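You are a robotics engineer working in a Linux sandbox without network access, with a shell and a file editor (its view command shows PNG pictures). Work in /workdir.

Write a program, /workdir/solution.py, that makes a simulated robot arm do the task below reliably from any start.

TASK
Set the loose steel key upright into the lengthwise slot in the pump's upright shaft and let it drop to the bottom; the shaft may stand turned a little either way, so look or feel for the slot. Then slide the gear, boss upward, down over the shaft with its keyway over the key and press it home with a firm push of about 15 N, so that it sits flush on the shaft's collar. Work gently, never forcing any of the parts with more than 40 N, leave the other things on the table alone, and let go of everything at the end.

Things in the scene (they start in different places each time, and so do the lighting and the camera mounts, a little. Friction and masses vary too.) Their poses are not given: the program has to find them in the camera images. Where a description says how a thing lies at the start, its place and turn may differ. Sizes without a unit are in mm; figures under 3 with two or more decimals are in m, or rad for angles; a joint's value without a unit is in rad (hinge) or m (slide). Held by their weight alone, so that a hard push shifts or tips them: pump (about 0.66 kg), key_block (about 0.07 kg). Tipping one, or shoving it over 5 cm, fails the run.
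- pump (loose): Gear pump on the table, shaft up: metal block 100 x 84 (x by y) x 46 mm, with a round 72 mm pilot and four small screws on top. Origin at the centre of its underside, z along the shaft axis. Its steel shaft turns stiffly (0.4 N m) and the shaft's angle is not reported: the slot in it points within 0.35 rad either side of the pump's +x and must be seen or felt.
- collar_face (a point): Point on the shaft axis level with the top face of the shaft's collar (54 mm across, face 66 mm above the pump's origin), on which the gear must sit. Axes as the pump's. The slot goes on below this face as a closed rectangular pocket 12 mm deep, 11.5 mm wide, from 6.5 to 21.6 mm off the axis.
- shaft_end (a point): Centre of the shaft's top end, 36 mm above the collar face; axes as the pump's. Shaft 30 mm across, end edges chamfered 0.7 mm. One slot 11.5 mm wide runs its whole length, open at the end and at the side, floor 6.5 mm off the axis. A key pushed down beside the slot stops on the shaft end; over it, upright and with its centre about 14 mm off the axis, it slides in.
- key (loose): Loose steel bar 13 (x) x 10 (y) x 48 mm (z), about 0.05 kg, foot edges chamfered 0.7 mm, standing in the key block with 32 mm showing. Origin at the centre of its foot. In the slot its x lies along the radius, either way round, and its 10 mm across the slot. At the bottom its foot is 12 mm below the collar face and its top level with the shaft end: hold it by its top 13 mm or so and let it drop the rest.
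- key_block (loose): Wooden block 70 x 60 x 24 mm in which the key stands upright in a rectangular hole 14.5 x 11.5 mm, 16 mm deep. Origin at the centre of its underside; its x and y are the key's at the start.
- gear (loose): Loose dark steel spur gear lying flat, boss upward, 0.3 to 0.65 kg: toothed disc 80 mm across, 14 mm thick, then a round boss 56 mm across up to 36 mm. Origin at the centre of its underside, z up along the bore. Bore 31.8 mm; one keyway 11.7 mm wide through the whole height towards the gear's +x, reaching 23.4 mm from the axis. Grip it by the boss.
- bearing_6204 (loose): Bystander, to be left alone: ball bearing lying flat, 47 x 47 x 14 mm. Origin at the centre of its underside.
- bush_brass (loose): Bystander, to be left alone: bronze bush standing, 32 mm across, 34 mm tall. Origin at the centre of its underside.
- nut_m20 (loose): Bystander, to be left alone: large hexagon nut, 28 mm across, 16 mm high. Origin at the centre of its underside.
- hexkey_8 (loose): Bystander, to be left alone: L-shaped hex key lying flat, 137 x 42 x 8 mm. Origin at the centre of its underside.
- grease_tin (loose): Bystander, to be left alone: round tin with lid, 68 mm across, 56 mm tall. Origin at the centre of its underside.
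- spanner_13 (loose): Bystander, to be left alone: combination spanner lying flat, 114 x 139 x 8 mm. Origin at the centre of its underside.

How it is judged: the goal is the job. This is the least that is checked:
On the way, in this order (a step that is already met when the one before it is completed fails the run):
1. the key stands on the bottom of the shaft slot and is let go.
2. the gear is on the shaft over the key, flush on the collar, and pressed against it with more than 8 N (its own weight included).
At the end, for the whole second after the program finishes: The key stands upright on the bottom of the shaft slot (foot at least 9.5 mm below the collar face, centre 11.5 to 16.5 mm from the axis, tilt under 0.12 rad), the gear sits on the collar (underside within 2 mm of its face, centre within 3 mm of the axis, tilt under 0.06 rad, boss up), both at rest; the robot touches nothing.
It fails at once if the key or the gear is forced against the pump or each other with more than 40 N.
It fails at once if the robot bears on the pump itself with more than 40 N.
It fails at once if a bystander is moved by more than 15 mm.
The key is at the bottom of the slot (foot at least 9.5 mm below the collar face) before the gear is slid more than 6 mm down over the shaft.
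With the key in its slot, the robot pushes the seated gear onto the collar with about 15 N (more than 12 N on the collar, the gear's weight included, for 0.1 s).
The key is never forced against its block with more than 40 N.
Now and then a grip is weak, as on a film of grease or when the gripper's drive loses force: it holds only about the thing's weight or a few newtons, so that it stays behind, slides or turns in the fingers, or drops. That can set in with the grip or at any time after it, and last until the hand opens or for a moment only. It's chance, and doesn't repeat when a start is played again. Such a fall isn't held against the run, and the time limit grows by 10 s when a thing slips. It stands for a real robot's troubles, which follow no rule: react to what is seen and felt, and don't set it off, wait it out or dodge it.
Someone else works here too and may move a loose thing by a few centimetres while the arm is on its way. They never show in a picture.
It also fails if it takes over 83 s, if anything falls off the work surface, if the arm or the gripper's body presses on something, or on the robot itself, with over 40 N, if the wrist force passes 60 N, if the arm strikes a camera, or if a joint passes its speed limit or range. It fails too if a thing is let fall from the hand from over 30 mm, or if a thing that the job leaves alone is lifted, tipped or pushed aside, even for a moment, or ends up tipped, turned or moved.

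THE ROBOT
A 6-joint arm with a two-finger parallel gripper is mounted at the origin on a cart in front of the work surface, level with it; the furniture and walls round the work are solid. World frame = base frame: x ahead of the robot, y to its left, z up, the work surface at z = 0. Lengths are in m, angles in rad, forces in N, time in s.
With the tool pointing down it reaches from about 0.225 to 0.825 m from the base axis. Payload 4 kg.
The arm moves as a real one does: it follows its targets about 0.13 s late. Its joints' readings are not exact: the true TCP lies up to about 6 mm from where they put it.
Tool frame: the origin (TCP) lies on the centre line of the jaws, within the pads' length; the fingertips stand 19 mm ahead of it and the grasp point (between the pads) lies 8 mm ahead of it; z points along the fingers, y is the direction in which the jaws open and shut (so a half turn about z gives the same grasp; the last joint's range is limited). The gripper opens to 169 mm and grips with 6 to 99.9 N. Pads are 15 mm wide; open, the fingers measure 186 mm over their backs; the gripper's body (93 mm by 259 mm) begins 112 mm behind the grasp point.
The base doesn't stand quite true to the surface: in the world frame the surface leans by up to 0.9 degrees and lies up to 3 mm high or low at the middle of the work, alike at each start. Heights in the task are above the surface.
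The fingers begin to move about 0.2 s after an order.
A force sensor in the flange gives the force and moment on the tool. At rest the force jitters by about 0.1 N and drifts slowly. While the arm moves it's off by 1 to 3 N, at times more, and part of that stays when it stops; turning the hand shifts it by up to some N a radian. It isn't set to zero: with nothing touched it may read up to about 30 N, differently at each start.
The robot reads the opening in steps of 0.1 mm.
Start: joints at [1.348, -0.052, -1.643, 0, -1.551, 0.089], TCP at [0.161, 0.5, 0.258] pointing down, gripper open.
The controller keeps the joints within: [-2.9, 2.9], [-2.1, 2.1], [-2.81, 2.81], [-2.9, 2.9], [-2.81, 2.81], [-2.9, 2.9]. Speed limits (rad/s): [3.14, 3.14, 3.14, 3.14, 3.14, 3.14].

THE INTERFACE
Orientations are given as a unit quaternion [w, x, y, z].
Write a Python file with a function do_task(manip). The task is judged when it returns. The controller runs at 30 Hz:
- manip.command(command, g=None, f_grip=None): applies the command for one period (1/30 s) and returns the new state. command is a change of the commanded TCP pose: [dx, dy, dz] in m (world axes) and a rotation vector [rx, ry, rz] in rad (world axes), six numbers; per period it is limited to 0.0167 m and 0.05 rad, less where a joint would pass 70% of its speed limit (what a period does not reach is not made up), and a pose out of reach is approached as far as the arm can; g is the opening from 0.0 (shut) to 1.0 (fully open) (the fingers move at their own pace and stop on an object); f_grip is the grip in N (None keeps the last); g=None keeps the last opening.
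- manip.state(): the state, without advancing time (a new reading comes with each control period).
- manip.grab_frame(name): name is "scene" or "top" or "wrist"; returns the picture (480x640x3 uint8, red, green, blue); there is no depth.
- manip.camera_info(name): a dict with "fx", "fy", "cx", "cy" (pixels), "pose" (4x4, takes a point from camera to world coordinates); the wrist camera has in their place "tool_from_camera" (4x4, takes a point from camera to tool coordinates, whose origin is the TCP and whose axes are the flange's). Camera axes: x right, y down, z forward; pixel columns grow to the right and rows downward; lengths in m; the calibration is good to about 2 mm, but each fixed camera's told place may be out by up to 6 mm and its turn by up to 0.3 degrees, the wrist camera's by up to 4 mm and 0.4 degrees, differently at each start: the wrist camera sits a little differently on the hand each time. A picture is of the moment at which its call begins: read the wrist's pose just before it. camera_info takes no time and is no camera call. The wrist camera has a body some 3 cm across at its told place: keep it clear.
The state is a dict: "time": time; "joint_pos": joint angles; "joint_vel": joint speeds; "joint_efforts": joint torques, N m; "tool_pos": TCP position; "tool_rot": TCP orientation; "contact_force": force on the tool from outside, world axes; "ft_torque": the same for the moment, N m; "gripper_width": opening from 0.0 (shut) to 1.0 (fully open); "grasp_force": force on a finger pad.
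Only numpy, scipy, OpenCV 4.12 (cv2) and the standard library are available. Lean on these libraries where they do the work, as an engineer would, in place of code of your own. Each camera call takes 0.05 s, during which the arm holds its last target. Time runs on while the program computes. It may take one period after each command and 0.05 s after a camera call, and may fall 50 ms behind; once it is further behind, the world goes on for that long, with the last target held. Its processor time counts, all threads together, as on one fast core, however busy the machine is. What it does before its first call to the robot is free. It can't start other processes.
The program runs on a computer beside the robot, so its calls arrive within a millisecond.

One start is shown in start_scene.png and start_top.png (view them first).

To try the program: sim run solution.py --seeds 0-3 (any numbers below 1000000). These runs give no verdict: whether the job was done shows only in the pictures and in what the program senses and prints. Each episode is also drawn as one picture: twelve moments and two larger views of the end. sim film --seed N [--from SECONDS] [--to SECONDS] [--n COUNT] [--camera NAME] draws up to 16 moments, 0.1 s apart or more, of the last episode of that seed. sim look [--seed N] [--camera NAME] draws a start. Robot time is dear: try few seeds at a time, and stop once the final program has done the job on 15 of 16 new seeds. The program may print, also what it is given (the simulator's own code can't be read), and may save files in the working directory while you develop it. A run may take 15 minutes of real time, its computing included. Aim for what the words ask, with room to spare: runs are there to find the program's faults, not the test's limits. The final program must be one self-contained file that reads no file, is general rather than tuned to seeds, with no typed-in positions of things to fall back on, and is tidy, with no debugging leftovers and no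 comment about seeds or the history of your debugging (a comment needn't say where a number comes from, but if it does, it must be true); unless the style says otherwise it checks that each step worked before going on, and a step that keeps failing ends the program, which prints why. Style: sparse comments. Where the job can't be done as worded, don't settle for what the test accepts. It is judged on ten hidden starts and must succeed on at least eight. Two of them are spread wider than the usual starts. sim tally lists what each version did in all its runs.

View /workdir/start_scene.png

View /workdir/start_top.png

```bash
cd /workdir; ls -la; sim --help; sim run --help; sim film --help; sim look --help; nproc; python3 -V; python3 -c "import matplotlib"
```

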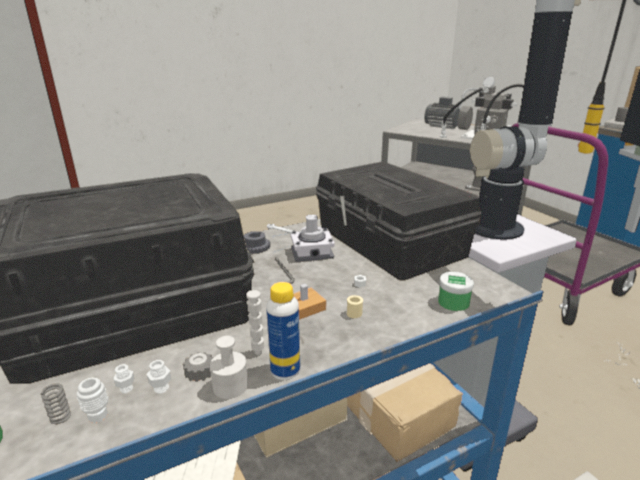

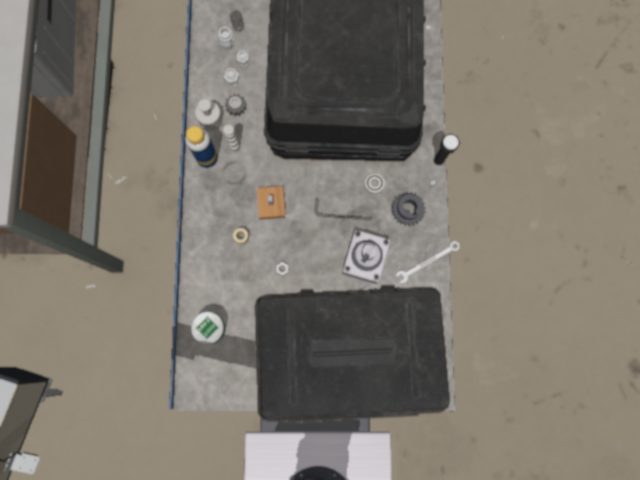

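```text
total 740
drwxr-xr-x  3 agent agent   4096 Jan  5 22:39 .
drwxr-xr-x 23 root  root    4096 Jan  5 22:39 ..
drwxr-xr-x  2 agent agent   4096 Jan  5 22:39 pics
-rw-r--r--  1 agent agent 463626 Jan  1  1970 start_scene.png
-rw-r--r--  1 agent agent 277654 Jan  1  1970 start_top.png
usage: sim [-h] {run,look,film,tally} ...

positional arguments:
  {run,look,film,tally}

options:
  -h, --help            show this help message and exit
usage: sim run [-h] [--seeds SEEDS] [--film] program

positional arguments:
  program

options:
  -h, --help     show this help message and exit
  --seeds SEEDS
  --film
usage: sim film [-h] [--seed SEED] [--from START] [--to STOP] [--n N]
                [--camera CAMERA]

options:
  -h, --help       show this help message and exit
  --seed SEED
  --from START
  --to STOP
  --n N
  --camera CAMERA
usage: sim look [-h] [--seed SEED] [--camera CAMERA]

options:
  -h, --help       show this help message and exit
  --seed SEED
  --camera CAMERA
4
Python 3.13.15
Traceback (most recent call last):
  File "<string>", line 1, in <module>
    import matplotlib
ModuleNotFoundError: No module named 'matplotlib'
```

```bash
cd /workdir; for s in 1 2 3 4 5 6 7 8; do sim look --seed $s --camera top; done; sim look --seed 1 --camera wrist; sim look --seed 1; ls pics
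```

```text
picture: /workdir/pics/look_1.png
picture: /workdir/pics/look_2.png
picture: /workdir/pics/look_3.png
picture: /workdir/pics/look_4.png
picture: /workdir/pics/look_5.png
picture: /workdir/pics/look_6.png
picture: /workdir/pics/look_7.png
picture: /workdir/pics/look_8.png
picture: /workdir/pics/look_9.png
picture: /workdir/pics/look_10.png
look_1.png
look_10.png
look_2.png
look_3.png
look_4.png
look_5.png
look_6.png
look_7.png
look_8.png
look_9.png
```

```bash
cd /workdir; python3 -c "
import cv2,numpy as np
ims=[cv2.imread(f'pics/look_{i}.png') for i in range(1,9)]
print(ims[0].shape)
ims=[cv2.resize(i[60:420,150:490],None,fx=1.4,fy=1.4) for i in ims]
cv2.imwrite('m.png',np.vstack([np.hstack(ims[:4]),np.hstack(ims[4:])]))"
```

View /workdir/m.png

View /workdir/pics/look_9.png

```text
(480, 640, 3)
```

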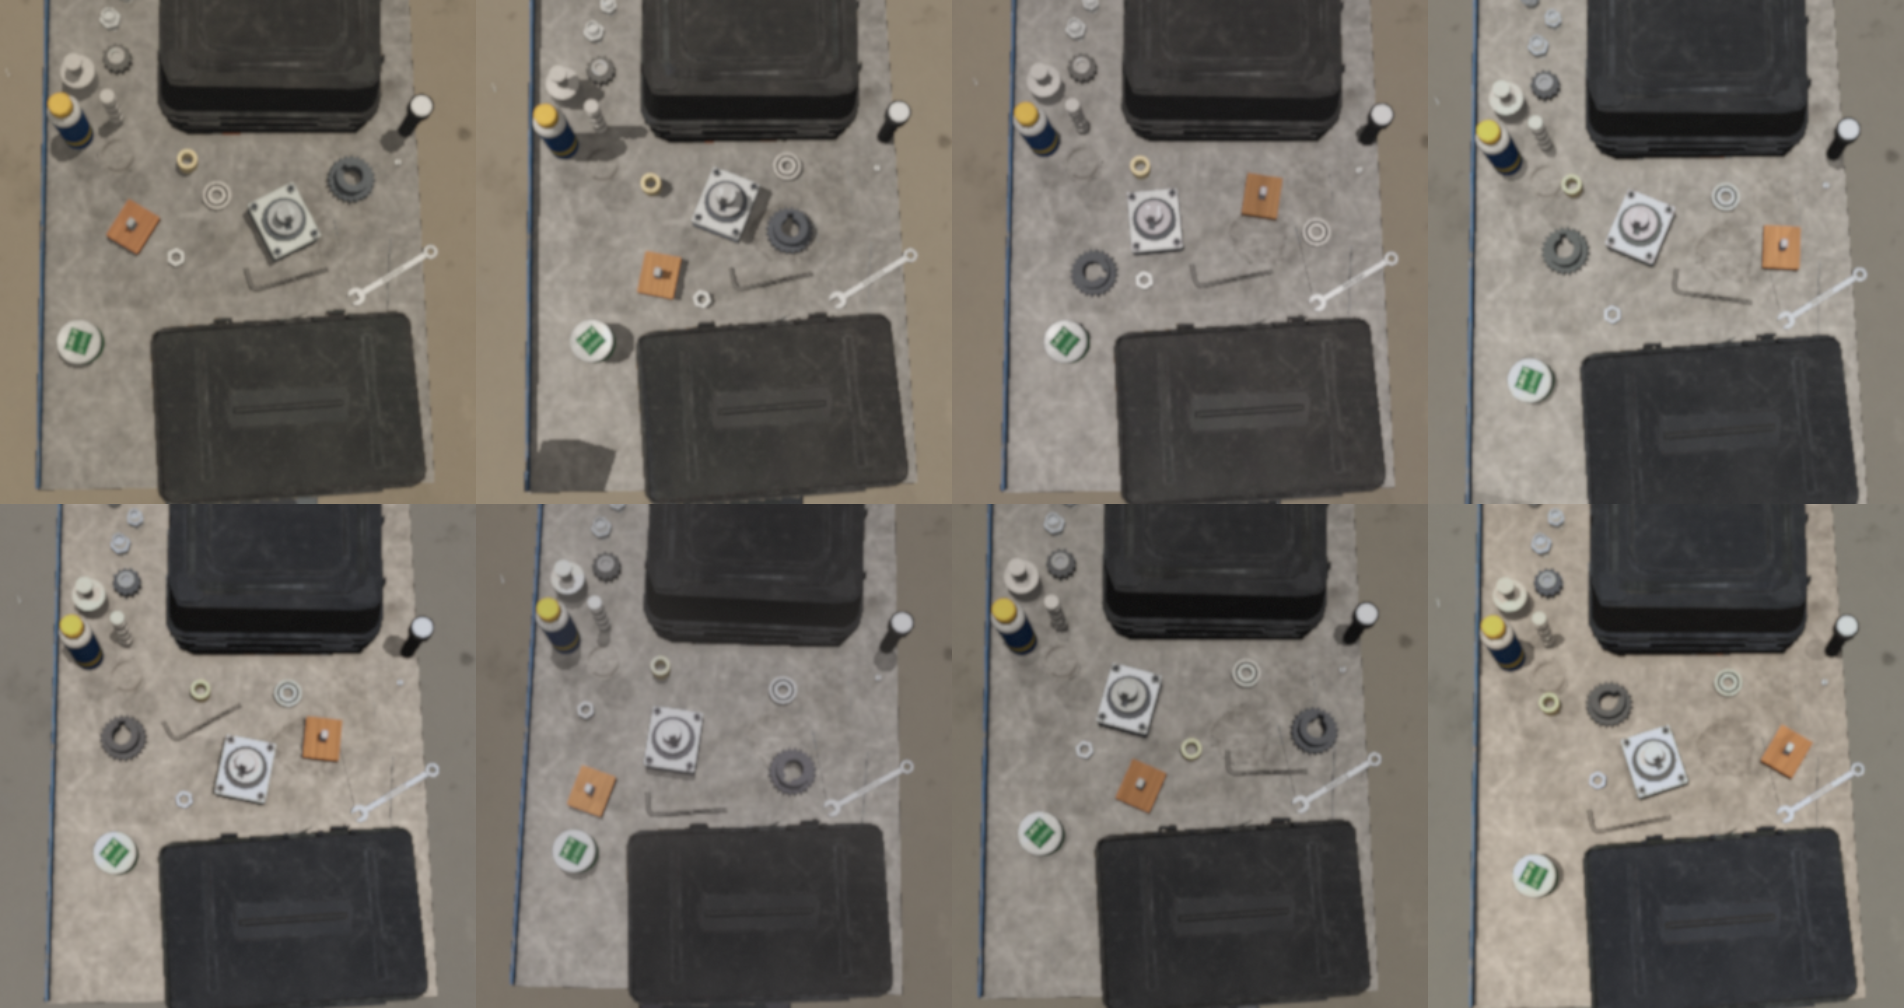

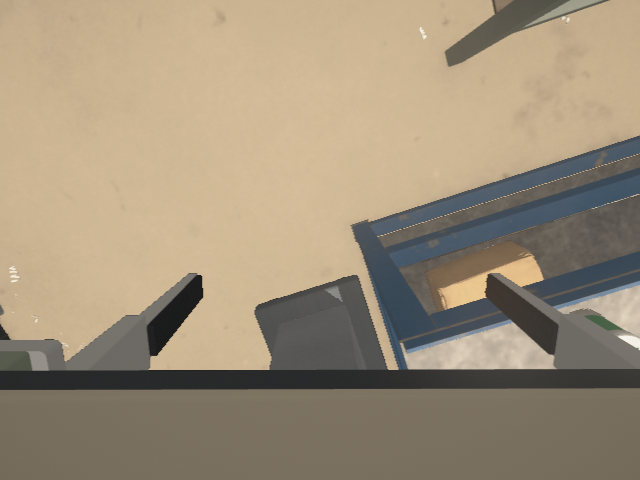

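```bash
cd /workdir; mkdir -p d; cat > p0.py <<'E'
import numpy as np, pickle, os, time
def do_task(m):
    np.set_printoptions(precision=4,suppress=True)
    s=m.state(); print(s)
    D={}
    for n in ("scene","top","wrist"):
        print(n,m.camera_info(n)); D[n]=(m.grab_frame(n),m.camera_info(n))
    k=len([f for f in os.listdir('/workdir/d') if f.startswith('s')])
    pickle.dump(D,open(f'/workdir/d/s{time.time_ns()}.pk','wb'))
E
time sim run p0.py --seeds 0-1; ls d pics
```

```text
seed 0: ran (1.45 s)
  peaks (forces smoothed over 0.04 s; joint_speed as a share of its limit): {'wrist_N': 0.02, 'joint_speed': 0.0}
  printed:
    {'time': 0.0, 'joint_pos': array([ 1.3493, -0.0525, -1.6433,  0.0035, -1.5492,  0.0887]), 'joint_vel': array([ 0.0004, -0.0004, -0.0008, -0.0001, -0.0009,  0.0002]), 'joint_efforts': array([ -0.0449, -25.0123,  26.6705,  -1.4266,  -0.0315,   0.1187]), 'tool_pos': array([0.1592, 0.5008, 0.2573]), 'tool_rot': array([-0.0018,  0.8079,  0.5893, -0.0005]), 'contact_force': array([  7.027 ,  13.1723, -22.0424]), 'ft_torque': array([ 0.328 , -0.4136, -0.1415]), 'grasp_force': 0.0, 'gripper_width': 1.0002484031227823}
    scene {'fx': 456.802089006959, 'fy': 456.802089006959, 'cx': 326.5435539959077, 'cy': 239.6816716319861, 'pose': array([[-0.8814,  0.2113, -0.4225,  0.99  ],
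           [ 0.4723,  0.3737, -0.7983,  0.8263],
           [-0.0108, -0.9032, -0.4291,  0.5376],
           [ 0.    ,  0.    ,  0.    ,  1.    ]])}
    top {'fx': 604.4390955904546, 'fy': 604.4390955904546, 'cx': 322.6238175399985, 'cy': 243.11139310039553, 'pose': array([[ 0.0026, -0.9847,  0.174 ,  0.3511],
           [-1.    , -0.0011,  0.0085,  0.0073],
           [-0.0082, -0.174 , -0.9847,  1.3847],
           [ 0.    ,  0.    ,  0.    ,  1.    ]])}
    wrist {'fx': 392.8609442774063, 'fy': 392.8609442774063, 'cx': 321.8904776469228, 'cy': 239.47214904226092, 'tool_from_camera': array([[ 0.0001, -0.9729, -0.2312,  0.0794],
           [ 1.    ,  0.0002, -0.0003, -0.0152],
           [ 0.0003, -0.2312,  0.9729, -0.2052],
           [ 0.    ,  0.    ,  0.    ,  1.    ]])}
seed 1: ran (1.45 s)
  peaks (forces smoothed over 0.04 s; joint_speed as a share of its limit): {'wrist_N': 0.02, 'joint_speed': 0.0}
  printed:
    {'time': 0.0, 'joint_pos': array([ 1.3493, -0.0525, -1.6433,  0.0035, -1.5492,  0.0887]), 'joint_vel': array([-0.0001, -0.0001, -0.0007,  0.0002,  0.0005,  0.0008]), 'joint_efforts': array([ -0.0313, -25.0941,  26.7013,  -1.4173,   0.0374,   0.1518]), 'tool_pos': array([0.1592, 0.5008, 0.2573]), 'tool_rot': array([-0.0018,  0.8079,  0.5893, -0.0005]), 'contact_force': array([  1.8694, -12.7954,  -5.6903]), 'ft_torque': array([-0.1325,  0.0513, -0.1435]), 'grasp_force': 0.0, 'gripper_width': 1.0002484031227823}
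    scene {'fx': 456.802089006959, 'fy': 456.802089006959, 'cx': 326.5435539959077, 'cy': 239.6816716319861, 'pose': array([[-0.8965,  0.1932, -0.3987,  1.0062],
           [ 0.443 ,  0.4037, -0.8005,  0.8447],
           [ 0.0063, -0.8943, -0.4475,  0.5404],
           [ 0.    ,  0.    ,  0.    ,  1.    ]])}
    top {'fx': 604.4390955904546, 'fy': 604.4390955904546, 'cx': 322.6238175399985, 'cy': 243.11139310039553, 'pose': array([[-0.0191, -0.9885,  0.1498,  0.3508],
           [-0.9998,  0.0199,  0.0037, -0.0033],
           [-0.0066, -0.1497, -0.9887,  1.3802],
           [ 0.    ,  0.    ,  0.    ,  1.    ]])}
    wrist {'fx': 392.8609442774063, 'fy': 392.8609442774063, 'cx': 321.8904776469228, 'cy': 239.47214904226092, 'tool_from_camera': array([[ 0.0001, -0.9729, -0.2312,  0.0794],
           [ 1.    ,  0.0002, -0.0003, -0.0152],
           [ 0.0003, -0.2312,  0.9729, -0.2052],
           [ 0.    ,  0.    ,  0.    ,  1.    ]])}
2 run
d:
s1799214942404343321.pk
s1799214943819592056.pk

pics:
look_1.png
look_10.png
look_2.png
look_3.png
look_4.png
look_5.png
look_6.png
look_7.png
look_8.png
look_9.png

real	0m10.805s
user	0m0.051s
sys	0m0.007s
```

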